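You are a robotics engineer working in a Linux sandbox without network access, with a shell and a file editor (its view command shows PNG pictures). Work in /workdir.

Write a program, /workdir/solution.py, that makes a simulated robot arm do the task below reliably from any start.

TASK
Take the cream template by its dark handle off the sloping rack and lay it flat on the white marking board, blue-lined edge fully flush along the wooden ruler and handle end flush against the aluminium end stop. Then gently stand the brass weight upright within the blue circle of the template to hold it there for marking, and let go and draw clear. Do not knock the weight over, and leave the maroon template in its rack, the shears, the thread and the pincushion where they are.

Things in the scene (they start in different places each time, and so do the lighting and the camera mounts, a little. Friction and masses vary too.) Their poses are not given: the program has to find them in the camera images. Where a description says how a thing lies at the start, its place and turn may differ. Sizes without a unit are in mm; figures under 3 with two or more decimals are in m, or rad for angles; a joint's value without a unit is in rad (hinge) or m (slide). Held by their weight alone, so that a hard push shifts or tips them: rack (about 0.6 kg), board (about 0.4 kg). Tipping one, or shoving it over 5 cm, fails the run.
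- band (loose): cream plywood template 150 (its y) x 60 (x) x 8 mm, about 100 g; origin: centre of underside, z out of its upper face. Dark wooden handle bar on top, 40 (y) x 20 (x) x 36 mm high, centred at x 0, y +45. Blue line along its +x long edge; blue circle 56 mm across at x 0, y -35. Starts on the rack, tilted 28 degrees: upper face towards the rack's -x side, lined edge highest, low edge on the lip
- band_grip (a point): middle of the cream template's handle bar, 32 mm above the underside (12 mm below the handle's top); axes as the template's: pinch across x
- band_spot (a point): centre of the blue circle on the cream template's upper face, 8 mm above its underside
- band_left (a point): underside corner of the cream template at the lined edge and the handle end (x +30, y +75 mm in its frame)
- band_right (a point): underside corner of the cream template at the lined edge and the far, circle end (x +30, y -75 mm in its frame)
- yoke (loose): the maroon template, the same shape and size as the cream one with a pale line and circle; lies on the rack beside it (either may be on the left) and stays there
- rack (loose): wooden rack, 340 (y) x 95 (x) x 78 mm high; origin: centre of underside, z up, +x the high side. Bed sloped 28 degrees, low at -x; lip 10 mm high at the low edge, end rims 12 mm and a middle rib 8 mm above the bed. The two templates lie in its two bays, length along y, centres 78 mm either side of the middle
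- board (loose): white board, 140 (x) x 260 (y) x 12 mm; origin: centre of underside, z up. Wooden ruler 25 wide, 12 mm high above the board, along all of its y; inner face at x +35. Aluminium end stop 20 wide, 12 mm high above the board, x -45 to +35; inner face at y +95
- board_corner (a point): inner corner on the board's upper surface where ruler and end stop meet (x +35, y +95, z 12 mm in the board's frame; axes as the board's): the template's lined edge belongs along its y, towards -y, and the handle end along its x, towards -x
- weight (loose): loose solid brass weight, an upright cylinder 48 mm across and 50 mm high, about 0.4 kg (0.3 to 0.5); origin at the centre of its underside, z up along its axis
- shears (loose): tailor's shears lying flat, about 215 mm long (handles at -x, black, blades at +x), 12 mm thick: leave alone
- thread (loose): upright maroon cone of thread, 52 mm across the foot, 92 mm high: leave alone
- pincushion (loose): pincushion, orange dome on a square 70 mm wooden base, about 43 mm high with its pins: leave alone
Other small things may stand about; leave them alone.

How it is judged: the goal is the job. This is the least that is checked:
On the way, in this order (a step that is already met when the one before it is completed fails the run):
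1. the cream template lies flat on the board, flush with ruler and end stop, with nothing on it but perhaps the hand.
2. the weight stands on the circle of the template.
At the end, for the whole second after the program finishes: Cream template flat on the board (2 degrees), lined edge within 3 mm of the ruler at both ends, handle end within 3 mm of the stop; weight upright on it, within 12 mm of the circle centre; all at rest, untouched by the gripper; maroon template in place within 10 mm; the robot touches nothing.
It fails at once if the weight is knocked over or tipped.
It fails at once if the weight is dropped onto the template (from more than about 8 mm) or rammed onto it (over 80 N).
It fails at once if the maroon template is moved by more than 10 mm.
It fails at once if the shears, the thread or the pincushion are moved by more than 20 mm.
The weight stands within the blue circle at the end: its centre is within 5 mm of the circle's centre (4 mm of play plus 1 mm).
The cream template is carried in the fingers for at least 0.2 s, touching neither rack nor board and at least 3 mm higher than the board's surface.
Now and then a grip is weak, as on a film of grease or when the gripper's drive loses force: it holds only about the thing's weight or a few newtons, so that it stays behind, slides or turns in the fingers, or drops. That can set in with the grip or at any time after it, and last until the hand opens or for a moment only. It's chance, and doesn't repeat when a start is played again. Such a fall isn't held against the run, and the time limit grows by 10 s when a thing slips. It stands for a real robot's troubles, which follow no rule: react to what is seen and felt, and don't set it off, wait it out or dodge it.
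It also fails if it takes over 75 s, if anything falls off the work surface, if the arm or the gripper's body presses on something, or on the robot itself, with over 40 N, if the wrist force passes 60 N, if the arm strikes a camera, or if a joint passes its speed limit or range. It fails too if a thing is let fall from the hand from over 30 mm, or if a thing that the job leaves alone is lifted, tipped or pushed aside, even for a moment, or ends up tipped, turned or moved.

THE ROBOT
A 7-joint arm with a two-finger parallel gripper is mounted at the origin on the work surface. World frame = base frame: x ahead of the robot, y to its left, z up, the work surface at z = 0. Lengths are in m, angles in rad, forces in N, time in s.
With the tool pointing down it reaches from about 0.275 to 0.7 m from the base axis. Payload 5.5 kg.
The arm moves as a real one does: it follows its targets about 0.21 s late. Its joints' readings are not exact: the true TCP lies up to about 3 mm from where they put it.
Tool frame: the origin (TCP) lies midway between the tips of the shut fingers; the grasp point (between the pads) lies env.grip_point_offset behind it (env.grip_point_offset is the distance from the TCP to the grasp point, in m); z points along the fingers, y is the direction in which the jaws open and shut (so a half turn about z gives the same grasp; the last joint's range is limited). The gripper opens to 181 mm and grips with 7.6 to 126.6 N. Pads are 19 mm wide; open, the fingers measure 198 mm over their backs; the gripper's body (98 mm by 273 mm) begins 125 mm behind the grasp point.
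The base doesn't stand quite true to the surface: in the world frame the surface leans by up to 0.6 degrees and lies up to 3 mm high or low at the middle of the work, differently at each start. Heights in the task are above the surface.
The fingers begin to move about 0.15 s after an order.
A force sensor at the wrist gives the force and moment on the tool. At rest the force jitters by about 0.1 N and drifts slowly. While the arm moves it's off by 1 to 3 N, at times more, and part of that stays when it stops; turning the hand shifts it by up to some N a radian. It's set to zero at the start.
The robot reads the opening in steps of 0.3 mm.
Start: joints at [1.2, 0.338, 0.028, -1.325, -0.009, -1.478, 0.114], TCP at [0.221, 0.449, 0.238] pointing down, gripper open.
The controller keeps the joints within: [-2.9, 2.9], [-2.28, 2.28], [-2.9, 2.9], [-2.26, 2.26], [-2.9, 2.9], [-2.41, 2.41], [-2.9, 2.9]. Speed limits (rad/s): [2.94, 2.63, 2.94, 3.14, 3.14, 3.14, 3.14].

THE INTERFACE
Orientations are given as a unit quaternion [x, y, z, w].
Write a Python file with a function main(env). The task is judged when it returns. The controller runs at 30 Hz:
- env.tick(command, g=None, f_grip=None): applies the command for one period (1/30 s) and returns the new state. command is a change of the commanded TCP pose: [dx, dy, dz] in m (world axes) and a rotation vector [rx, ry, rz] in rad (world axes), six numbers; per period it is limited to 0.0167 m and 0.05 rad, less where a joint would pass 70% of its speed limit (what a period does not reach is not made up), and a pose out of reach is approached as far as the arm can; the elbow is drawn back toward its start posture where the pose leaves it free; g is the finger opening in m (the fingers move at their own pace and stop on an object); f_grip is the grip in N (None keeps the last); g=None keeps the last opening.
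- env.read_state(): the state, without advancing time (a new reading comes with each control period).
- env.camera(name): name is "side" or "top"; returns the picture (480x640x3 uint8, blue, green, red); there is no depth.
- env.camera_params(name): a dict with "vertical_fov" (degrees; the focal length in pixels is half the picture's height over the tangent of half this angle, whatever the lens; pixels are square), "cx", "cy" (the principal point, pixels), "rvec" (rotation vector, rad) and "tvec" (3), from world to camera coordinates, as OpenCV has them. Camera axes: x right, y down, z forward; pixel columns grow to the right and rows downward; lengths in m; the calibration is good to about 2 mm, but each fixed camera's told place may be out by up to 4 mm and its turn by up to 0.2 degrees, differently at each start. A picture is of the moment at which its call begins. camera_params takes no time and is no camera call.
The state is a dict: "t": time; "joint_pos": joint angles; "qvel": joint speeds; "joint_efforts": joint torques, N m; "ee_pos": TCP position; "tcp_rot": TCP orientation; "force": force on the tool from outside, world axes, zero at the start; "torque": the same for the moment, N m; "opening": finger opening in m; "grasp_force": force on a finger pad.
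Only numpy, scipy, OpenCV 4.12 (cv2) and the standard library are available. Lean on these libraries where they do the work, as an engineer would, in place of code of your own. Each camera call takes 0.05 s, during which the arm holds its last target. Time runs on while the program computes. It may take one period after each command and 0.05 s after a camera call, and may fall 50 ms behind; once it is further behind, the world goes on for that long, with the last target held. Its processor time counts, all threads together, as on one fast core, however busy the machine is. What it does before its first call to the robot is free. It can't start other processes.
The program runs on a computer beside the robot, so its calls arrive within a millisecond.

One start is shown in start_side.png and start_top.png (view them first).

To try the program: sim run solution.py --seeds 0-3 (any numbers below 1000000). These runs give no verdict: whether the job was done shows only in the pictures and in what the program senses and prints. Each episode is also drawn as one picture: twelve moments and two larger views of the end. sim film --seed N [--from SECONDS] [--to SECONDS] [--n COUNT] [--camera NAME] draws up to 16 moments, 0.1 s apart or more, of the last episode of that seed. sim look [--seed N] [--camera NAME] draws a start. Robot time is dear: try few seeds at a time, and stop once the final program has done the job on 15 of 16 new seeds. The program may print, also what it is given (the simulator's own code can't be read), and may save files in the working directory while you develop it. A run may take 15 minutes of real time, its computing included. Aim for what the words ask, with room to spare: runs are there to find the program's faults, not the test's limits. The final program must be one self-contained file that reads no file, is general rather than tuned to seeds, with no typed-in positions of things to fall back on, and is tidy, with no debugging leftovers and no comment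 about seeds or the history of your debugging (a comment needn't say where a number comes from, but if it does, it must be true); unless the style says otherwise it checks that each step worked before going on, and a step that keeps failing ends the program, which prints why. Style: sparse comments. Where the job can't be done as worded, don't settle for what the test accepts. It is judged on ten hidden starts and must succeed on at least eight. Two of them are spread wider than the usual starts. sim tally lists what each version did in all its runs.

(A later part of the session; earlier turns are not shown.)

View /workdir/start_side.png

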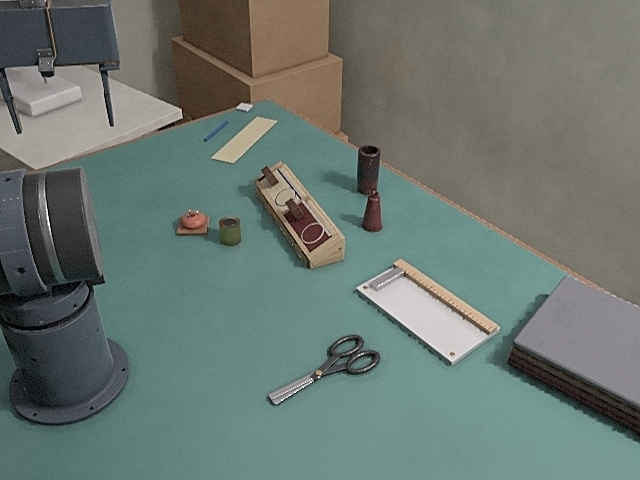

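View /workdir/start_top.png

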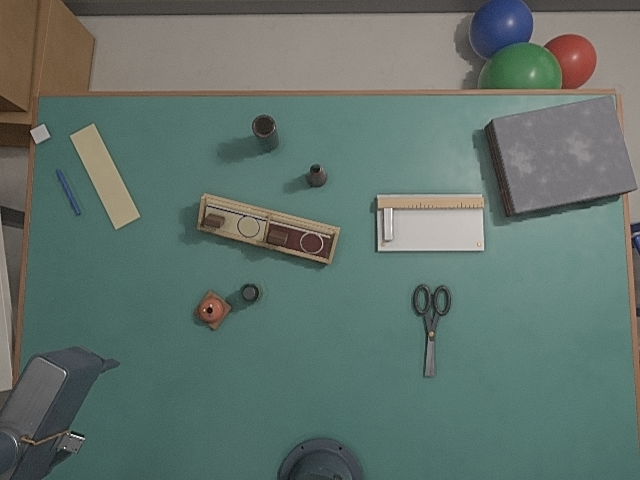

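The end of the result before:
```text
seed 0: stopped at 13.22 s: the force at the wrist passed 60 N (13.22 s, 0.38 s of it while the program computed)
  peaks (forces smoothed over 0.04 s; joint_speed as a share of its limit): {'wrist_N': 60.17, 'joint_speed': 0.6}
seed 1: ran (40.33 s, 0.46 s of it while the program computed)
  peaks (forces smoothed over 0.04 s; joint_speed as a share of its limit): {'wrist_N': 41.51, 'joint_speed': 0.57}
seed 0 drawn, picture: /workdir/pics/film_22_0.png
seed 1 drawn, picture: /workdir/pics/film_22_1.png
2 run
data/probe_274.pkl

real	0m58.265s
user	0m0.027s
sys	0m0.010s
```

```bash
cd /workdir; cat > plot.py <<'E'
import pickle,sys,numpy as np
np.set_printoptions(precision=2,suppress=True,linewidth=220)
d=pickle.load(open(sys.argv[1],"rb"));last=None;k=0
for tag,s,c,r in d["log"]:
    k=0 if tag!=last else k+1;last=tag
    n=12 if tag in("go","away","toW","carry","carryW","openW") else 3
    if k%n==0: print(tag,"%.2f"%s["t"],s["ee_pos"]*1e3,(c-s["ee_pos"])*1e3,np.degrees(r),"F",s["force"],"T",s["torque"]*100,"%.1f %.1f"%(s["opening"]*1e3,s["grasp_force"]))
E
python3 plot.py data/probe_274.pkl | cut -c1-150 | head -190
```

View /workdir/pics/film_22_0.png

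View /workdir/pics/film_22_1.png

```text
go 0.52 [220.81 448.28 238.05] [-0.01  0.    0.  ] [0. 0. 0.] F [-0.12  0.06 -0.05] T [-0.46 -0.04 -0.22] 180.9 0.0
go 0.92 [222.43 445.75 238.35] [ 11.31 -18.73  -4.1 ] [-0.46 -0.76  0.33] F [-1.25  1.38 -0.28] T [9.17 7.69 0.75] 128.5 0.0
go 1.32 [249.41 402.28 230.46] [ 18.88 -32.14  -6.36] [-0.45 -1.41  1.32] F [-0.11  0.44  1.64] T [4.29 7.68 0.22] 51.7 0.0
go 1.72 [292.36 332.61 218.22] [ 25.79 -44.51  -8.78] [-0.62 -1.93  1.83] F [-1.23 -0.05 -0.39] T [ 4.72 17.1  -0.29] 50.0 0.0
go 2.12 [347.51 242.85 202.32] [ 29.46 -51.55 -10.16] [-0.76 -2.23  2.1 ] F [-0.85  1.6  -0.54] T [ 5.17 28.34  0.51] 50.0 0.0
go 2.52 [408.12 143.74 184.45] [ 30.32 -53.59 -10.34] [-0.87 -2.32  2.1 ] F [-0.43  1.36  2.83] T [ 4.91 41.11 -0.28] 50.0 0.0
go 2.92 [469.33  44.17 169.99] [ 26.87 -49.09 -12.86] [-0.81 -1.81  1.69] F [-1.29 -0.48  0.16] T [ 2.83 55.6  -0.  ] 50.0 0.0
go 3.32 [514.32 -49.82 150.03] [ 29.63 -33.68  -6.92] [-0.35 -2.03  1.86] F [-0.52  0.42 -0.65] T [ 2.16 64.1   0.1 ] 50.0 0.0
go 3.72 [ 553.87 -116.49  138.63] [ 21.47 -18.66  -4.76] [-0.04 -1.35  1.32] F [0.35 0.62 0.24] T [-0.91 72.7  -0.53] 50.0 0.0
down 4.08 [ 573.82 -149.73  132.76] [10.82 -0.4  -1.91] [ 0.18 -0.51  0.6 ] F [-0.64  0.16  0.24] T [-5.05 81.54 -2.52] 50.0 0.0
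down 4.18 [ 578.62 -151.38  132.57] [ 8.73  1.25 -6.52] [ 0.12 -0.21  0.37] F [-0.48  0.18  0.8 ] T [-1.77 76.83 -0.74] 50.0 0.0
down 4.28 [ 583.1  -150.98  130.96] [  9.42   0.84 -14.08] [ 0.08 -0.01  0.14] F [-0.13  0.88  0.93] T [ 0.85 77.17  0.97] 50.0 0.0
down 4.38 [ 587.75 -150.41  125.84] [ 11.48   0.24 -20.85] [0.06 0.09 0.01] F [-0.48  1.21  2.07] T [ 0.88 78.22  1.5 ] 50.0 0.0
down 4.48 [ 593.36 -149.96  116.69] [ 13.19  -0.23 -24.68] [ 0.03  0.07 -0.05] F [-0.51  1.1   1.62] T [ 0.36 77.68  0.61] 50.0 0.0
down 4.58 [ 599.75 -149.68  104.66] [ 13.82  -0.53 -25.08] [-0.01 -0.01 -0.08] F [ 0.38 -0.19  1.82] T [ 1.36 79.32  0.74] 50.0 0.0
down 4.68 [ 606.39 -149.63   91.69] [ 12.96  -0.6  -22.37] [-0.04 -0.09 -0.07] F [ 0.6  -0.5  -0.02] T [-0.33 78.97  1.72] 50.0 0.0
down 4.78 [ 612.66 -149.67   79.63] [ 10.33  -0.57 -16.75] [-0.07 -0.15 -0.06] F [ 0.04 -0.12  0.05] T [-0.21 78.52  1.01] 50.0 0.0
down 4.88 [ 617.73 -149.68   70.03] [ 6.03 -0.56 -8.52] [-0.09 -0.18 -0.05] F [0.34 0.21 0.1 ] T [ 0.77 78.59 -0.03] 50.0 0.0
down 4.98 [ 620.82 -149.66   64.27] [ 2.94 -0.58 -2.76] [-0.1  -0.18 -0.04] F [-0.47 -0.04  0.65] T [ 1.17 79.5   1.3 ] 50.0 0.0
down 5.08 [ 622.54 -149.95   62.71] [ 1.22 -0.29 -1.2 ] [-0.07 -0.09 -0.02] F [-0.49  1.03  0.3 ] T [ 0.49 79.01  0.72] 50.0 0.0
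down 5.18 [ 623.65 -150.15   62.99] [ 0.11 -0.09 -1.48] [-0.05  0.03 -0.01] F [-0.15  0.83  1.2 ] T [ 0.47 77.81  0.38] 50.0 0.0
down 5.28 [ 624.26 -149.99   63.11] [-0.5  -0.25 -1.6 ] [-0.05  0.09 -0.02] F [-0.36  0.78  0.52] T [ 0.79 78.86  1.06] 50.0 0.0
down 5.38 [ 624.66 -149.76   63.14] [-0.9  -0.48 -1.63] [-0.06  0.13 -0.04] F [-0.35  0.72  0.55] T [ 0.65 79.19  1.11] 50.0 0.0
close 5.48 [ 624.94 -149.63   63.14] [-1.17 -0.61 -1.63] [-0.08  0.15 -0.04] F [-0.31  0.89  0.7 ] T [ 0.22 79.42  0.5 ] 50.0 0.0
close 5.58 [ 625.15 -149.52   63.14] [-1.39 -0.72 -1.63] [-0.13  0.17  0.01] F [-0.2   0.85  0.71] T [ 0.45 79.04  0.76] 50.0 0.0
close 5.68 [ 625.27 -149.69   63.13] [-1.51 -0.55 -1.62] [-0.11  0.16  0.02] F [-0.28  0.83  0.49] T [ 0.29 78.55  1.1 ] 39.8 0.0
close 5.78 [ 625.76 -150.03   63.4 ] [-1.99 -0.21 -1.89] [-0.06  0.2   0.  ] F [ 5.58  4.75 15.42] T [  82.01 -275.03   54.3 ] 20.1 6.7
close 5.88 [ 625.97 -150.15   63.39] [-2.21 -0.09 -1.89] [-0.03  0.22 -0.01] F [-5.55  3.79 14.9 ] T [77.48 26.54 46.48] 20.1 8.0
close 5.98 [ 626.   -150.15   63.35] [-2.23 -0.09 -1.84] [-0.04  0.21 -0.01] F [-7.29  4.02 16.05] T [83.17 52.61 50.05] 20.1 8.0
close 6.08 [ 626.03 -150.18   63.29] [-2.26 -0.06 -1.79] [-0.04  0.2  -0.01] F [-7.31  3.71 15.46] T [76.33 68.53 46.66] 20.1 8.0
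close 6.18 [ 626.08 -150.21   63.26] [-2.31 -0.03 -1.75] [-0.04  0.2  -0.02] F [-7.72  3.7  15.92] T [73.67 68.58 46.01] 20.1 8.0
close 6.28 [ 626.14 -150.24   63.23] [-2.37 -0.   -1.72] [-0.04  0.19 -0.02] F [-6.82  3.17 15.12] T [61.69 54.73 37.89] 20.1 8.0
close 6.38 [ 626.16 -150.24   63.18] [-2.4   0.   -1.67] [-0.04  0.18 -0.02] F [-7.96  3.44 15.2 ] T [64.12 76.12 40.87] 20.1 8.0
firm 6.48 [ 626.25 -150.28   63.19] [-2.48  0.04 -1.68] [-0.04  0.18 -0.03] F [-8.28  3.91 20.47] T [75.21 39.77 52.01] 19.7 40.0
firm 6.58 [ 626.29 -150.29   63.17] [-2.52  0.05 -1.66] [-0.04  0.18 -0.03] F [-11.56   4.75  26.23] T [96.58 45.94 63.82] 19.7 40.0
firm 6.68 [ 626.36 -150.32   63.17] [-2.6   0.08 -1.66] [-0.04  0.18 -0.03] F [-10.44   4.47  27.46] T [89.81  0.28 60.98] 19.7 40.0
firm 6.78 [ 626.54 -150.39   63.18] [-2.78  0.15 -1.67] [-0.03  0.19 -0.03] F [-8.83  4.22 21.82] T [81.22 34.57 59.56] 19.7 40.0
firm 6.88 [ 626.65 -150.42   63.18] [-2.88  0.18 -1.67] [-0.03  0.19 -0.03] F [-9.11  4.07 22.46] T [74.42 40.74 56.05] 19.7 40.0
firm 6.98 [ 626.75 -150.44   63.18] [-2.99  0.2  -1.67] [-0.02  0.2  -0.03] F [-9.14  3.96 22.48] T [74.57 40.28 57.06] 19.7 40.0
lift 7.18 [ 626.93 -150.5    63.18] [-3.35  0.26 -1.36] [-0.02  0.2  -0.04] F [-9.31  3.79 22.57] T [71.45 41.18 57.27] 19.7 40.0
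lift 7.28 [ 626.96 -150.52   63.18] [-5.79  0.28  2.67] [-0.02  0.2  -0.04] F [-8.93  4.72 23.4 ] T [96.12 27.53 70.51] 19.7 40.0
lift 7.38 [ 626.95 -150.7    63.4 ] [-10.09   0.48   9.66] [-0.01  0.21 -0.01] F [-0.17  0.23 -1.15] T [ 1.49 79.71  8.  ] 19.7 39.9
lift 7.48 [ 625.26 -149.91   65.9 ] [-13.48  -0.29  15.65] [-0.06  0.16 -0.07] F [ 4.36 -0.5  -0.23] T [-14.91  -5.7    2.48] 19.7 39.9
lift 7.58 [ 619.62 -149.23   72.19] [-12.52  -0.96  17.21] [-0.17  0.03 -0.07] F [ 1.3   1.05 -0.62] T [ 8.83 43.79  2.  ] 19.7 39.9
lift 7.68 [ 613.55 -150.73   81.7 ] [-9.63  0.54 13.01] [-0.09  0.08  0.04] F [-0.62 -1.29 -0.07] T [ 1.96 98.53 -1.02] 19.7 39.9
lift 7.78 [ 609.42 -151.37   90.48] [-6.2   1.19  5.4 ] [-0.01  0.22  0.08] F [-0.82 -0.65  0.9 ] T [ 2.32 95.68 -0.89] 19.7 39.9
lift 7.88 [ 606.87 -150.76   95.42] [-3.65  0.57  0.47] [0.   0.26 0.02] F [-0.23  0.91 -0.37] T [ 3.87 94.85  0.  ] 19.7 39.9
lift 7.98 [ 605.23 -150.01   96.37] [-2.01 -0.18 -0.48] [-0.03  0.16 -0.03] F [-0.25  0.52  0.09] T [ 4.83 94.82  0.43] 19.7 39.9
lift 8.08 [ 604.09 -149.68   95.78] [-0.87 -0.5   0.11] [-0.06  0.02 -0.05] F [-0.38  0.71 -0.42] T [ 4.73 97.07  0.57] 19.7 39.9
lift 8.18 [ 603.54 -149.63   95.46] [-0.32 -0.56  0.43] [-0.07 -0.05 -0.05] F [ 0.09  0.68 -0.6 ] T [ 4.29 95.56  0.57] 19.7 39.9
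carry 8.38 [ 603.34 -149.73   95.9 ] [-0.12 -0.45  0.37] [-0.05  0.13 -0.06] F [-0.21  0.55 -0.17] T [ 4.73 95.05  0.49] 19.7 39.9
carry 8.78 [ 598.96 -146.72  113.61] [ 4.26 -3.46 22.98] [-0.38 10.3  -0.96] F [ 0.42  0.32 -1.88] T [ 2.14 77.58  0.21] 19.7 39.9
carry 9.28 [ 602.31 -148.56  155.97] [0.56 0.79 4.03] [ 0.02  0.93 -0.32] F [ 1.48  0.91 -1.18] T [ 3.19 -1.61 -0.17] 19.7 39.9
carry 9.68 [ 599.25 -130.39  160.46] [-3.85 33.7  -0.46] [-0.02 -0.14  0.33] F [ 1.16 -1.08 -0.9 ] T [-6.62  2.42 -1.12] 19.7 39.9
carry 10.08 [589.04 -51.1  161.47] [-7.89 51.88 -1.47] [-0.04 -0.01  0.06] F [ 2.63 -0.04 -1.44] T [-1.56 -0.68 -0.49] 19.7 39.9
carry 10.48 [573.27  58.25 161.85] [-9.28 59.87 -1.85] [-0.04  0.02  0.03] F [ 2.63 -0.86 -1.2 ] T [ 2.45 -0.36 -0.35] 19.7 39.9
carry 10.88 [554.67 174.12 162.53] [-6.86 54.72 -2.53] [-0.09  0.2  -0.06] F [-0.96  0.33 -1.74] T [ 4.49  3.9  -1.02] 19.7 39.9
carry 11.28 [540.35 271.29 162.76] [-3.88 35.13 -2.76] [-0.13  0.22 -0.16] F [ 0.52  2.47 -0.72] T [ 9.    1.23 -1.  ] 19.7 39.9
carry 11.68 [533.98 322.17 160.27] [-0.51  4.76 -9.67] [-0.08  0.02 -0.09] F [-0.36  0.33 -1.33] T [10.98  2.57 -1.28] 19.7 39.9
carry 12.08 [537.22 330.56 102.22] [ -3.75  -3.63 -51.86] [-0.21  0.42 -0.3 ] F [ 1.99  1.2  -4.05] T [ 2.84 -0.56 -0.33] 19.7 39.9
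carry 12.48 [534.94 328.29  49.68] [-1.48 -1.36 -3.68] [-0.08  0.13 -0.07] F [ 0.17  0.77 -0.67] T [ 3.96 -1.1   0.02] 19.7 39.9
touch 12.88 [533.98 327.42  46.97] [-0.51 -0.5  -1.37] [-0.08  0.05  0.05] F [ 0.65  0.67 -0.91] T [ 3.67 -0.13 -0.56] 19.7 39.9
touch 12.98 [533.84 327.31  46.54] [-0.37 -0.39 -2.14] [-0.07  0.03  0.06] F [ 0.7   0.44 -0.89] T [ 3.41 -0.5  -0.46] 19.7 39.9
touch 13.08 [533.84 327.29  45.9 ] [-0.37 -0.37 -2.7 ] [-0.07  0.03  0.04] F [ 0.41  1.08 -0.89] T [ 3.98 -0.52 -0.77] 19.7 39.9
touch 13.18 [533.76 327.23  44.86] [-0.29 -0.31 -2.86] [-0.06  0.02  0.02] F [ 0.52  0.89 -0.72] T [ 4.09 -0.49 -0.57] 19.7 39.9
touch 13.28 [533.68 327.18  43.63] [-0.21 -0.26 -2.83] [-0.06  0.01  0.03] F [ 0.88  1.09 -0.95] T [ 4.47 -0.46 -0.95] 19.7 39.9
touch 13.38 [533.64 327.16  42.41] [-0.18 -0.23 -2.81] [-0.06  0.    0.03] F [ 0.55  0.96 -1.18] T [ 3.55 -0.83 -0.89] 19.7 39.9
touch 13.48 [533.64 327.16  41.22] [-0.18 -0.24 -2.82] [-0.06  0.    0.01] F [ 0.26  0.35 -0.89] T [ 4.01 -0.7  -0.68] 19.7 39.9
touch 13.58 [533.65 327.16  40.05] [-0.19 -0.24 -2.85] [-0.06  0.   -0.01] F [ 0.12  0.51 -0.98] T [ 3.8  -0.28 -0.16] 19.7 39.9
touch 13.68 [533.66 327.17  38.85] [-0.19 -0.24 -2.85] [-0.06  0.   -0.01] F [ 0.94  0.36 -1.2 ] T [ 3.73 -0.39 -0.26] 19.7 39.9
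touch 13.78 [533.65 327.17  37.66] [-0.19 -0.25 -2.86] [-0.06  0.   -0.01] F [ 0.57  0.49 -1.1 ] T [ 3.84 -0.09 -0.71] 19.7 39.9
touch 13.88 [533.65 327.17  36.46] [-0.19 -0.25 -2.86] [-0.06  0.   -0.01] F [ 0.88  0.38 -1.15] T [ 3.61 -0.19 -0.42] 19.7 39.9
touch 13.98 [533.66 327.16  35.26] [-0.19 -0.24 -2.86] [-0.06  0.   -0.01] F [ 0.47  0.96 -0.87] T [ 3.35 -0.56 -0.57] 19.7 39.9
touch 14.08 [533.64 327.16  34.36] [-0.17 -0.24 -3.16] [-0.05  0.   -0.01] F [-5.47  1.8  32.66] T [ 23.49 157.45  -2.13] 19.7 39.9
back 14.12 [533.63 327.17  34.36] [-0.17 -0.24  1.01] [-0.05  0.01 -0.02] F [-5.91  0.53 32.27] T [ -7.82 166.05  -2.9 ] 19.7 39.9
back 14.22 [533.64 327.16  34.36] [-0.18 -0.24  1.  ] [-0.04  0.01 -0.02] F [-6.83 -0.25 29.98] T [-28.93 191.92  -3.98] 19.7 39.9
back 14.32 [533.64 327.17  34.36] [-0.17 -0.24  1.  ] [-0.04  0.01 -0.02] F [-6.97 -0.22 30.06] T [-27.67 192.78  -2.73] 19.7 39.9
back 14.42 [533.64 327.17  34.36] [-0.17 -0.24  1.  ] [-0.04  0.01 -0.02] F [-6.97 -0.17 30.05] T [-27.23 192.68  -3.29] 19.7 39.9
back 14.52 [533.64 327.17  34.37] [-0.18 -0.24  0.99] [-0.04  0.01 -0.02] F [-6.94 -0.15 30.14] T [-27.95 192.8   -3.29] 19.7 39.9
back 14.62 [533.64 327.17  34.37] [-0.18 -0.24  1.  ] [-0.04  0.02 -0.02] F [-6.93 -0.14 30.1 ] T [-27.65 192.56  -3.44] 19.7 39.9
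back 14.72 [533.64 327.17  34.37] [-0.18 -0.24  1.  ] [-0.04  0.02 -0.02] F [-6.94 -0.23 30.15] T [-27.88 193.05  -3.62] 19.7 39.9
back 14.82 [533.64 327.17  34.36] [-0.18 -0.24  1.  ] [-0.04  0.02 -0.02] F [-6.92 -0.28 30.08] T [-28.   192.58  -3.23] 19.7 39.9
back 14.92 [533.64 327.16  34.37] [-0.18 -0.23  1.  ] [-0.04  0.01 -0.02] F [-6.89 -0.1  30.1 ] T [-27.46 192.84  -3.27] 19.7 39.9
slide0 15.05 [533.64 327.17  34.36] [ 0.07 -0.25  1.  ] [-0.04  0.02 -0.02] F [-6.98 -0.04 30.1 ] T [-27.86 193.01  -3.67] 19.7 39.9
slide0 15.15 [533.64 327.16  34.36] [ 0.82 -0.28  1.  ] [-0.04  0.01 -0.02] F [-6.92 -0.21 30.04] T [-27.74 192.87  -2.64] 19.7 39.9
slide0 15.25 [533.65 327.16  34.37] [ 1.57 -0.3   0.99] [-0.04  0.02 -0.02] F [-6.88 -0.09 30.05] T [-27.01 192.68  -3.15] 19.7 39.9
slide0 15.35 [533.63 327.16  34.37] [ 2.33 -0.33  0.99] [-0.04  0.01 -0.02] F [-3.94  1.48 27.8 ] T [ 17.79 112.46  -3.37] 19.7 39.9
slide0 15.45 [533.62 327.15  34.37] [ 3.1  -0.35  0.99] [-0.04  0.01 -0.02] F [-1.04  3.09 25.2 ] T [65.19 30.51 -3.8 ] 19.7 39.9
slide0 15.55 [533.63 327.15  34.38] [ 3.83 -0.37  0.98] [-0.02 -0.02 -0.05] F [-3.88  2.45 23.38] T [ 47.25 101.99 -10.03] 19.7 39.9
slide0 15.65 [533.82 327.15  34.37] [ 4.39 -0.4   0.99] [ 0.01 -0.06 -0.06] F [-5.41 -0.95 26.89] T [-43.71 137.89 -12.26] 19.7 39.9
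slide0 15.75 [534.09 327.24  34.37] [ 4.87 -0.52  0.99] [ 0.03 -0.09 -0.08] F [-5.52 -2.56 26.47] T [-91.59 127.33 -12.48] 19.7 39.9
slide0 15.85 [534.86 327.33  34.38] [ 4.85 -0.64  0.99] [ 0.02 -0.08 -0.06] F [-5.05  0.22 24.89] T [-11.15 118.22 -11.57] 19.7 39.9
slide0 15.95 [535.73 327.28  34.37] [ 4.74 -0.62  0.99] [ 0.   -0.07 -0.03] F [-4.52  1.02 23.86] T [ 15.78 108.27 -11.45] 19.7 39.9
slide0 16.05 [536.54 327.13  34.37] [ 4.67 -0.49  0.99] [-0.   -0.07  0.  ] F [-4.52  1.46 22.76] T [ 28.37  99.77 -10.51] 19.7 39.9
slide0 16.15 [537.33 326.94  34.36] [ 4.63 -0.33  1.  ] [-0.01 -0.07  0.04] F [-4.11  1.82 22.35] T [ 34.88  94.45 -11.17] 19.7 39.9
slide0 16.25 [538.12 326.72  34.37] [ 4.59 -0.13  1.  ] [-0.01 -0.07  0.08] F [-4.04  2.13 21.6 ] T [ 38.92  91.26 -10.23] 19.7 39.9
slide0 16.35 [538.89 326.49  34.36] [4.57 0.07 1.  ] [-0.01 -0.08  0.12] F [-4.25  1.42 22.34] T [ 28.42  97.15 -10.52] 19.7 39.9
slide0 16.45 [539.15 326.5   34.35] [5.06 0.04 1.01] [-0.01 -0.14  0.13] F [-5.06 -0.73 24.91] T [-38.59 115.28 -12.63] 19.7 39.9
slide0 16.55 [539.78 326.58  34.35] [ 5.18 -0.08  1.01] [-0.04 -0.15  0.15] F [-5.15 -0.59 24.73] T [-37.26 110.73 -13.08] 19.7 39.9
slide0 16.65 [540.77 326.56  34.35] [ 4.94 -0.08  1.02] [-0.03 -0.12  0.14] F [-4.72  0.38 24.75] T [-10.13 105.93 -12.5 ] 19.7 39.9
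slide0 16.75 [541.47 326.56  34.34] [ 4.99 -0.11  1.03] [-0.03 -0.13  0.13] F [-4.86  0.37 24.12] T [-13.96 101.1  -12.44] 19.7 39.9
slide0 16.85 [542.22 326.56  34.34] [ 4.98 -0.14  1.02] [-0.03 -0.13  0.13] F [-4.41  0.25 23.36] T [-11.58  99.88 -12.23] 19.7 39.9
slide0 16.95 [542.96 326.55  34.33] [ 4.99 -0.16  1.03] [-0.03 -0.13  0.13] F [-4.6   0.19 23.93] T [-11.72  99.62 -12.44] 19.7 39.9
slide0 17.05 [543.71 326.54  34.32] [ 5.   -0.17  1.04] [-0.03 -0.13  0.13] F [-4.47  0.27 23.55] T [-10.91  99.2  -12.7 ] 19.7 39.9
slide0 17.15 [544.45 326.52  34.32] [ 5.   -0.18  1.04] [-0.03 -0.13  0.13] F [-4.23  0.67 23.33] T [-10.93  99.2  -12.45] 19.7 39.9
slide0 17.25 [545.21 326.51  34.32] [ 4.99 -0.2   1.04] [-0.03 -0.13  0.13] F [-4.51  0.48 23.16] T [-10.47  98.42 -11.73] 19.7 39.9
slide0 17.35 [545.95 326.48  34.32] [ 5.   -0.2   1.05] [-0.03 -0.13  0.13] F [-4.4   0.24 22.8 ] T [-10.35  98.43 -12.21] 19.7 39.9
hold 17.38 [546.2  326.48  34.31] [-0.25 -0.01  1.05] [-0.03 -0.13  0.13] F [-4.45  0.32 22.7 ] T [-10.59  98.69 -12.32] 19.7 39.9
hold 17.48 [546.46 326.49  34.3 ] [-0.51 -0.02  1.06] [-0.03 -0.13  0.13] F [-5.33 -0.68 28.48] T [-41.79 125.68 -13.29] 19.7 39.9
hold 17.58 [546.47 326.49  34.31] [-0.51 -0.02  1.06] [-0.03 -0.13  0.13] F [-5.31 -0.65 28.51] T [-37.98 128.36 -12.77] 19.7 39.9
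hold 17.68 [546.44 326.5   34.23] [-0.48 -0.03  1.13] [-0.04 -0.12  0.12] F [-3.87  2.26 44.08] T [42.13 96.73 -0.29] 19.7 40.0
hold 17.78 [546.43 326.5   34.24] [-0.48 -0.03  1.12] [-0.05 -0.11  0.12] F [-1.67  2.59 40.55] T [47.45 46.81 -1.05] 19.7 40.0
hold 17.88 [546.44 326.49  34.24] [-0.49 -0.02  1.12] [-0.06 -0.09  0.12] F [-0.63  2.36 39.44] T [42.91 20.65 -0.7 ] 19.7 40.0
hold 17.98 [546.43 326.49  34.24] [-0.47 -0.03  1.13] [-0.06 -0.09  0.12] F [-0.54  2.34 39.58] T [40.37 16.57 -1.11] 19.7 40.0
hold 18.08 [546.44 326.49  34.25] [-0.49 -0.03  1.12] [-0.06 -0.08  0.12] F [-0.37  2.23 39.66] T [39.8  14.23 -1.19] 19.7 40.0
slide1 18.12 [546.43 326.5   34.24] [-0.47  0.22  1.12] [-0.06 -0.09  0.12] F [-0.35  2.26 39.67] T [40.   13.46 -1.27] 19.7 40.0
slide1 18.22 [546.43 326.5   34.24] [-0.44  0.97  1.12] [-0.06 -0.09  0.12] F [-0.37  2.35 39.72] T [40.03 13.19 -1.33] 19.7 40.0
slide1 18.32 [546.43 326.5   34.23] [-0.41  1.72  1.13] [-0.06 -0.09  0.12] F [-0.46  2.32 39.57] T [40.07 12.91 -0.94] 19.7 40.0
slide1 18.42 [546.43 326.5   34.24] [-0.38  2.47  1.12] [-0.06 -0.09  0.12] F [-0.52  2.28 39.62] T [39.47 12.92 -1.37] 19.7 40.0
slide1 18.52 [546.42 326.52  34.24] [-0.35  3.19  1.12] [-0.06 -0.08  0.13] F [ 2.76 -1.5  37.83] T [-66.36 -76.35   1.91] 19.7 40.0
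hold 18.55 [546.43 326.52  34.25] [-0.47  0.02  1.12] [-0.05 -0.08  0.15] F [ 2.37 -1.42 36.88] T [-60.84 -65.07   4.83] 19.7 40.0
hold 18.65 [546.43 326.51  34.25] [-0.47  0.03  1.11] [-0.04 -0.07  0.15] F [ 1.99 -1.58 35.67] T [-66.38 -51.2    5.1 ] 19.7 40.0
hold 18.75 [546.43 326.51  34.25] [-0.47  0.03  1.11] [-0.04 -0.07  0.15] F [ 2.05 -1.71 35.79] T [-66.97 -52.76   4.91] 19.7 40.0
hold 18.85 [546.43 326.51  34.25] [-0.48  0.03  1.11] [-0.04 -0.07  0.15] F [ 2.14 -1.59 35.8 ] T [-66.76 -52.14   4.44] 19.7 40.0
hold 18.95 [546.43 326.51  34.25] [-0.47  0.03  1.11] [-0.04 -0.07  0.15] F [ 2.12 -1.62 35.62] T [-66.49 -52.6    4.85] 19.7 40.0
hold 19.05 [546.43 326.51  34.24] [-0.47  0.03  1.12] [-0.04 -0.07  0.15] F [ 2.08 -1.52 35.71] T [-66.81 -52.51   4.68] 19.7 40.0
hold 19.15 [546.42 326.51  34.24] [-0.47  0.03  1.12] [-0.04 -0.07  0.15] F [ 2.04 -1.72 35.63] T [-66.51 -53.05   5.06] 19.7 40.0
hold 19.25 [546.43 326.51  34.25] [-0.47  0.03  1.11] [-0.04 -0.07  0.15] F [ 2.06 -1.78 35.89] T [-66.76 -52.27   4.83] 19.7 40.0
open 19.28 [546.43 326.51  34.25] [-0.47  0.03  1.11] [-0.04 -0.07  0.15] F [ 1.95 -1.63 35.7 ] T [-66.97 -52.34   4.8 ] 19.7 40.0
open 19.38 [546.43 326.51  34.25] [-0.47  0.03  1.11] [-0.04 -0.07  0.15] F [ 1.99 -1.7  35.73] T [-66.73 -52.73   4.92] 19.7 40.0
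open 19.48 [545.03 325.81  33.23] [0.93 0.73 2.13] [ 0.04 -0.21  0.14] F [-0.77  0.4  -1.49] T [ 2.29  9.55 -0.31] 30.3 0.0
open 19.58 [544.52 325.4   32.89] [1.44 1.14 2.47] [ 0.08 -0.26  0.13] F [ 0.55  0.28 -0.3 ] T [-1.54 -1.21 -0.67] 38.8 0.0
open 19.68 [544.43 325.56  32.87] [1.52 0.98 2.49] [ 0.07 -0.26  0.12] F [ 0.02 -0.11 -0.  ] T [-3.64 -2.23 -0.07] 39.8 0.0
open 19.78 [544.53 326.41  33.32] [1.43 0.13 2.04] [ 0.05 -0.21 -0.  ] F [ 1.02 -0.33  0.2 ] T [-0.61 -1.68 -0.19] 40.1 0.0
away 19.88 [544.79 327.32  34.37] [ 1.17 -0.78  2.06] [-0.02 -0.13 -0.09] F [ 0.67  0.42 -0.05] T [ 0.69  0.01 -0.75] 40.1 0.0
away 20.28 [542.86 325.12  75.41] [ 3.1   1.42 57.31] [ 0.21 -0.38 -0.14] F [-0.3   1.58 -0.92] T [-0.03 -1.59 -0.27] 40.1 0.0
away 20.68 [544.03 326.91 150.67] [-13.59   5.44   8.64] [-0.07 -0.01 -0.95] F [0.45 0.19 1.26] T [ 0.43 -3.83 -0.54] 40.1 0.0
away 21.08 [496.17 344.97 169.31] [-45.61  17.3   10.31] [ 0.13 -0.02 -3.33] F [ 0.31 -1.32 -0.85] T [-1.87 -6.11  0.13] 40.1 0.0
away 21.48 [398.81 382.44 195.2 ] [-56.44  20.33  11.93] [ 0.1   0.09 -4.2 ] F [ 0.86 -0.23 -2.15] T [-0.97  0.52 -0.46] 40.1 0.0
away 21.88 [296.22 423.89 221.98] [-45.06  13.03   8.34] [-0.27  0.34 -3.37] F [-1.59 -1.05  0.39] T [ 1.41  6.02 -0.18] 40.1 0.0
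away 22.28 [233.26 445.29 238.37] [-12.45   3.    -0.32] [-0.24  0.39 -0.59] F [-0.01  0.3   1.06] T [ 2.83  9.08 -0.8 ] 40.1 0.0
toW 22.65 [221.93 448.02 238.85] [-1.12  0.26 -0.8 ] [-0.08  0.08  0.01] F [-0.14 -0.15  0.43] T [ 0.22  0.17 -0.3 ] 40.1 0.0
toW 23.05 [220.68 441.6  235.97] [ 11.36 -17.47  -1.89] [ 0.23 -0.17  0.27] F [-0.38  1.07 -0.85] T [7.79 6.09 0.74] 78.9 0.0
toW 23.45 [244.83 395.87 230.07] [ 16.95 -35.73  -6.51] [0.   0.01 1.29] F [-0.86  1.02  0.59] T [4.09 1.01 0.55] 79.9 0.0
toW 23.85 [281.69 317.93 217.52] [ 22.42 -48.84  -8.93] [-0.02  0.02  1.79] F [-0.33  0.15 -0.08] T [2.58 0.53 0.17] 79.9 0.0
toW 24.25 [328.11 219.32 201.42] [ 25.   -55.63 -10.17] [-0.08  0.02  2.04] F [ 1.35 -0.47  2.06] T [1.72 0.75 0.45] 79.9 0.0
toW 24.65 [377.02 112.43 185.46] [ 25.82 -55.73 -11.8 ] [-0.3   0.18  2.1 ] F [ 0.16  2.72 -1.39] T [-0.25 -3.35 -0.35] 79.9 0.0
toW 25.05 [420.54   8.56 166.71] [ 26.85 -47.69  -8.81] [-0.12 -0.18  2.07] F [0.1  0.97 0.48] T [ 0.42 -2.22  0.47] 79.9 0.0
toW 25.45 [460.03 -79.35 153.4 ] [ 20.8  -31.73  -7.33] [ 0.04 -0.04  1.89] F [ 0.05 -0.64 -0.59] T [-2.98 -1.36 -0.66] 79.9 0.0
toW 25.85 [ 487.25 -132.3   143.94] [ 10.   -14.09  -3.68] [-0.22  0.18  1.18] F [1.31 0.53 0.56] T [-6.94  2.8   0.23] 79.9 0.0
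toW 26.25 [ 498.54 -146.86  138.29] [ -0.54  -1.14 -18.01] [-0.09  0.09  0.05] F [1.03 0.14 0.09] T [ 0.51  6.89 -0.6 ] 79.9 0.0
toW 26.65 [ 499.06 -147.92   93.46] [ -1.06  -0.08 -31.22] [-0.02  0.05 -0.04] F [0.32 0.46 0.79] T [-0.15 -0.37 -0.7 ] 79.9 0.0
toW 27.05 [ 498.14 -148.93   38.31] [ -0.14   0.93 -17.18] [ 0.1  -0.1  -0.13] F [0.12 1.73 0.33] T [-0.38 -0.8  -0.03] 79.9 0.0
toW 27.45 [ 498.41 -147.47   21.09] [-0.41 -0.53 -1.09] [-0.1   0.02 -0.13] F [ 0.6   0.89 -0.38] T [-0.84 -0.84 -0.31] 79.9 0.0
closeW 27.75 [ 497.81 -147.05   19.5 ] [ 0.19 -0.95  0.5 ] [-0.15 -0.07  0.02] F [0.35 0.71 0.24] T [-0.7  -0.9  -0.18] 79.9 0.0
closeW 27.85 [ 497.53 -147.26   19.12] [ 0.47 -0.74  0.88] [-0.13 -0.12  0.02] F [0.49 0.76 0.23] T [-0.22 -0.03 -0.4 ] 79.9 0.0
closeW 27.95 [ 497.28 -147.38   18.76] [ 0.72 -0.62  1.24] [-0.11 -0.17  0.01] F [0.54 0.53 0.  ] T [-0.77 -0.74 -0.4 ] 69.7 0.0
closeW 28.05 [ 497.53 -147.47   18.82] [ 0.47 -0.53  1.18] [-0.1  -0.14  0.01] F [ 1.22  1.08 -0.39] T [  3.33 -13.14  -1.35] 49.3 0.3
closeW 28.15 [ 497.5  -147.47   19.28] [ 0.5  -0.53  0.72] [-0.1  -0.11  0.01] F [ 0.97  0.84 -4.22] T [-3.57 -1.84 -1.19] 47.9 8.0
closeW 28.25 [ 497.77 -147.58   19.87] [ 0.23 -0.42  0.13] [-0.08 -0.06  0.01] F [ 0.77  0.4  -4.17] T [-2.06  0.03 -0.69] 47.9 8.0
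closeW 28.35 [ 498.06 -147.74   20.33] [-0.06 -0.26 -0.33] [-0.06 -0.02  0.01] F [ 0.16  0.56 -0.75] T [ 1.87 26.43 -0.83] 47.9 8.0
closeW 28.45 [ 498.07 -147.76   20.47] [-0.07 -0.24 -0.47] [-0.06 -0.01  0.01] F [ 0.82  0.38 -0.73] T [-2.44  3.14 -0.69] 47.9 8.0
closeW 28.55 [ 498.08 -147.76   20.47] [-0.08 -0.24 -0.47] [-0.06 -0.01  0.  ] F [-0.45  0.46  0.45] T [ 5.44 36.92 -0.6 ] 47.9 8.0
closeW 28.65 [ 498.1  -147.77   20.44] [-0.1  -0.23 -0.44] [-0.06 -0.01  0.01] F [-0.2   0.56  0.78] T [ 5.35 29.02 -0.45] 47.9 8.0
closeW 28.75 [ 498.1  -147.77   20.45] [-0.1  -0.23 -0.45] [-0.06 -0.    0.01] F [0.02 0.5  0.5 ] T [ 1.85 32.13 -1.32] 47.3 40.0
closeW 28.85 [ 498.1  -147.78   20.44] [-0.1  -0.22 -0.44] [-0.06 -0.01  0.01] F [-0.19  0.53  0.65] T [ 2.22 37.79 -1.6 ] 47.3 40.0
closeW 28.95 [ 498.11 -147.77   20.44] [-0.11 -0.23 -0.44] [-0.06 -0.    0.01] F [-0.27  0.58  0.84] T [ 2.08 41.44 -0.74] 47.3 40.0
closeW 29.05 [ 498.1  -147.77   20.44] [-0.1  -0.23 -0.44] [-0.06 -0.01  0.01] F [-0.36  0.49  0.85] T [ 2.72 45.03 -0.54] 47.3 40.0
closeW 29.15 [ 498.11 -147.77   20.44] [-0.11 -0.23 -0.44] [-0.06 -0.    0.01] F [-0.45  0.55  0.87] T [ 1.89 49.1  -0.89] 47.3 40.0
liftW 29.35 [ 498.19 -147.77   20.44] [-0.19 -0.23  0.07] [-0.06  0.    0.  ] F [-0.32  0.18  0.35] T [-5.77 39.24  0.31] 47.3 40.0
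liftW 29.45 [ 498.32 -147.73   20.53] [-0.32 -0.27  6.25] [-0.06  0.02  0.01] F [ 0.47  0.54 -3.22] T [-0.74 12.01 -0.93] 47.3 40.0
liftW 29.55 [ 498.72 -147.84   21.88] [-0.72 -0.16 14.85] [-0.04  0.1   0.01] F [ 2.62  0.45 -4.44] T [ -5.84 -28.45  -1.14] 47.3 40.0
liftW 29.65 [ 493.97 -146.89   26.26] [ 4.03 -1.11 19.68] [-0.14 -0.36  0.02] F [-0.34  0.66 -6.02] T [ 3.03 22.63 -0.31] 47.3 40.0
liftW 29.75 [ 494.7  -147.09   35.43] [ 3.3  -0.91 14.57] [-0.12 -0.28  0.02] F [ 0.22  0.72 -3.81] T [-1.28  4.18 -0.25] 47.3 40.0
liftW 29.85 [ 498.01 -147.75   44.63] [-0.01 -0.25  5.37] [-0.05  0.08  0.01] F [ 1.72  0.48 -2.89] T [-3.45 -6.39  0.03] 47.3 40.0
liftW 29.95 [ 498.74 -147.83   48.91] [-0.74 -0.17  1.09] [-0.03  0.16  0.  ] F [ 1.13  0.65 -3.71] T [-1.94 -1.29 -0.57] 47.3 40.0
liftW 30.05 [ 498.05 -147.68   49.63] [-0.05 -0.32  0.37] [-0.06  0.04  0.  ] F [ 0.22  0.65 -3.96] T [-1.04  3.4  -0.26] 47.3 40.0
liftW 30.15 [ 497.75 -147.65   49.72] [ 0.25 -0.35  0.28] [-0.07 -0.03  0.01] F [ 0.22  0.56 -3.94] T [-1.58  2.    0.14] 47.3 40.0
liftW 30.25 [ 497.74 -147.69   49.74] [ 0.26 -0.31  0.26] [-0.07 -0.05  0.01] F [ 0.35  0.68 -4.  ] T [-1.67  0.73 -0.32] 47.3 40.0
liftW 30.35 [ 497.79 -147.69   49.75] [ 0.21 -0.31  0.25] [-0.07 -0.06  0.01] F [ 0.65  0.54 -4.2 ] T [-1.84  0.53 -0.37] 47.3 40.0
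carryW 30.48 [ 498.23 -147.75   50.29] [-0.21 -0.1  -0.29] [-0.06 -0.    0.  ] F [ 0.79  0.85 -4.1 ] T [-1.56  0.39 -0.12] 47.3 40.0
carryW 30.88 [ 501.08 -142.76   52.1 ] [-0.53 17.25 -2.1 ] [-0.01  0.2   0.32] F [-0.15 -0.06 -3.65] T [-11.5    5.24   0.25] 47.3 40.0
carryW 31.28 [ 503.8  -101.27   50.83] [ 2.72 28.26 -0.83] [-0.06  0.    0.02] F [ 1.24  0.7  -3.57] T [-6.13  0.88 -0.52] 47.3 40.0
carryW 31.68 [510.89 -38.38  50.65] [ 3.73 36.73 -0.65] [-0.06  0.01 -0.01] F [ 0.47 -0.75 -5.27] T [-4.46 -0.19 -0.46] 47.3 40.0
carryW 32.08 [518.11  37.4   51.87] [ 5.45 39.83 -1.87] [-0.1   0.24 -0.04] F [ 0.31  0.53 -6.23] T [-2.63  0.18 -0.74] 47.3 40.0
carryW 32.48 [526.82 115.37  51.8 ] [ 5.28 36.98 -1.8 ] [-0.13  0.21 -0.08] F [-0.96  0.98 -4.9 ] T [0.66 1.28 0.05] 47.3 40.0
carryW 32.88 [534.96 184.27  51.92] [ 3.95 28.13 -1.92] [-0.12  0.16 -0.09] F [ 0.79  2.01 -2.52] T [ 2.18  1.03 -0.34] 47.3 40.0
carryW 33.28 [541.26 232.06  50.22] [ 1.48 13.99 -0.22] [-0.06 -0.   -0.02] F [ 1.85  0.14 -3.34] T [ 5.15 -0.74 -0.62] 47.3 40.0
carryW 33.68 [543.21 248.78  50.4 ] [-0.07  0.81 -0.4 ] [-0.05 -0.    0.01] F [ 0.48  0.82 -3.86] T [ 0.75  0.9  -0.41] 47.3 40.0
touchW 34.18 [543.37 249.73  50.47] [-0.23 -0.13 -0.87] [-0.05  0.01  0.01] F [ 0.51  0.39 -4.21] T [-1.31  0.14 -0.88] 47.3 40.0
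```

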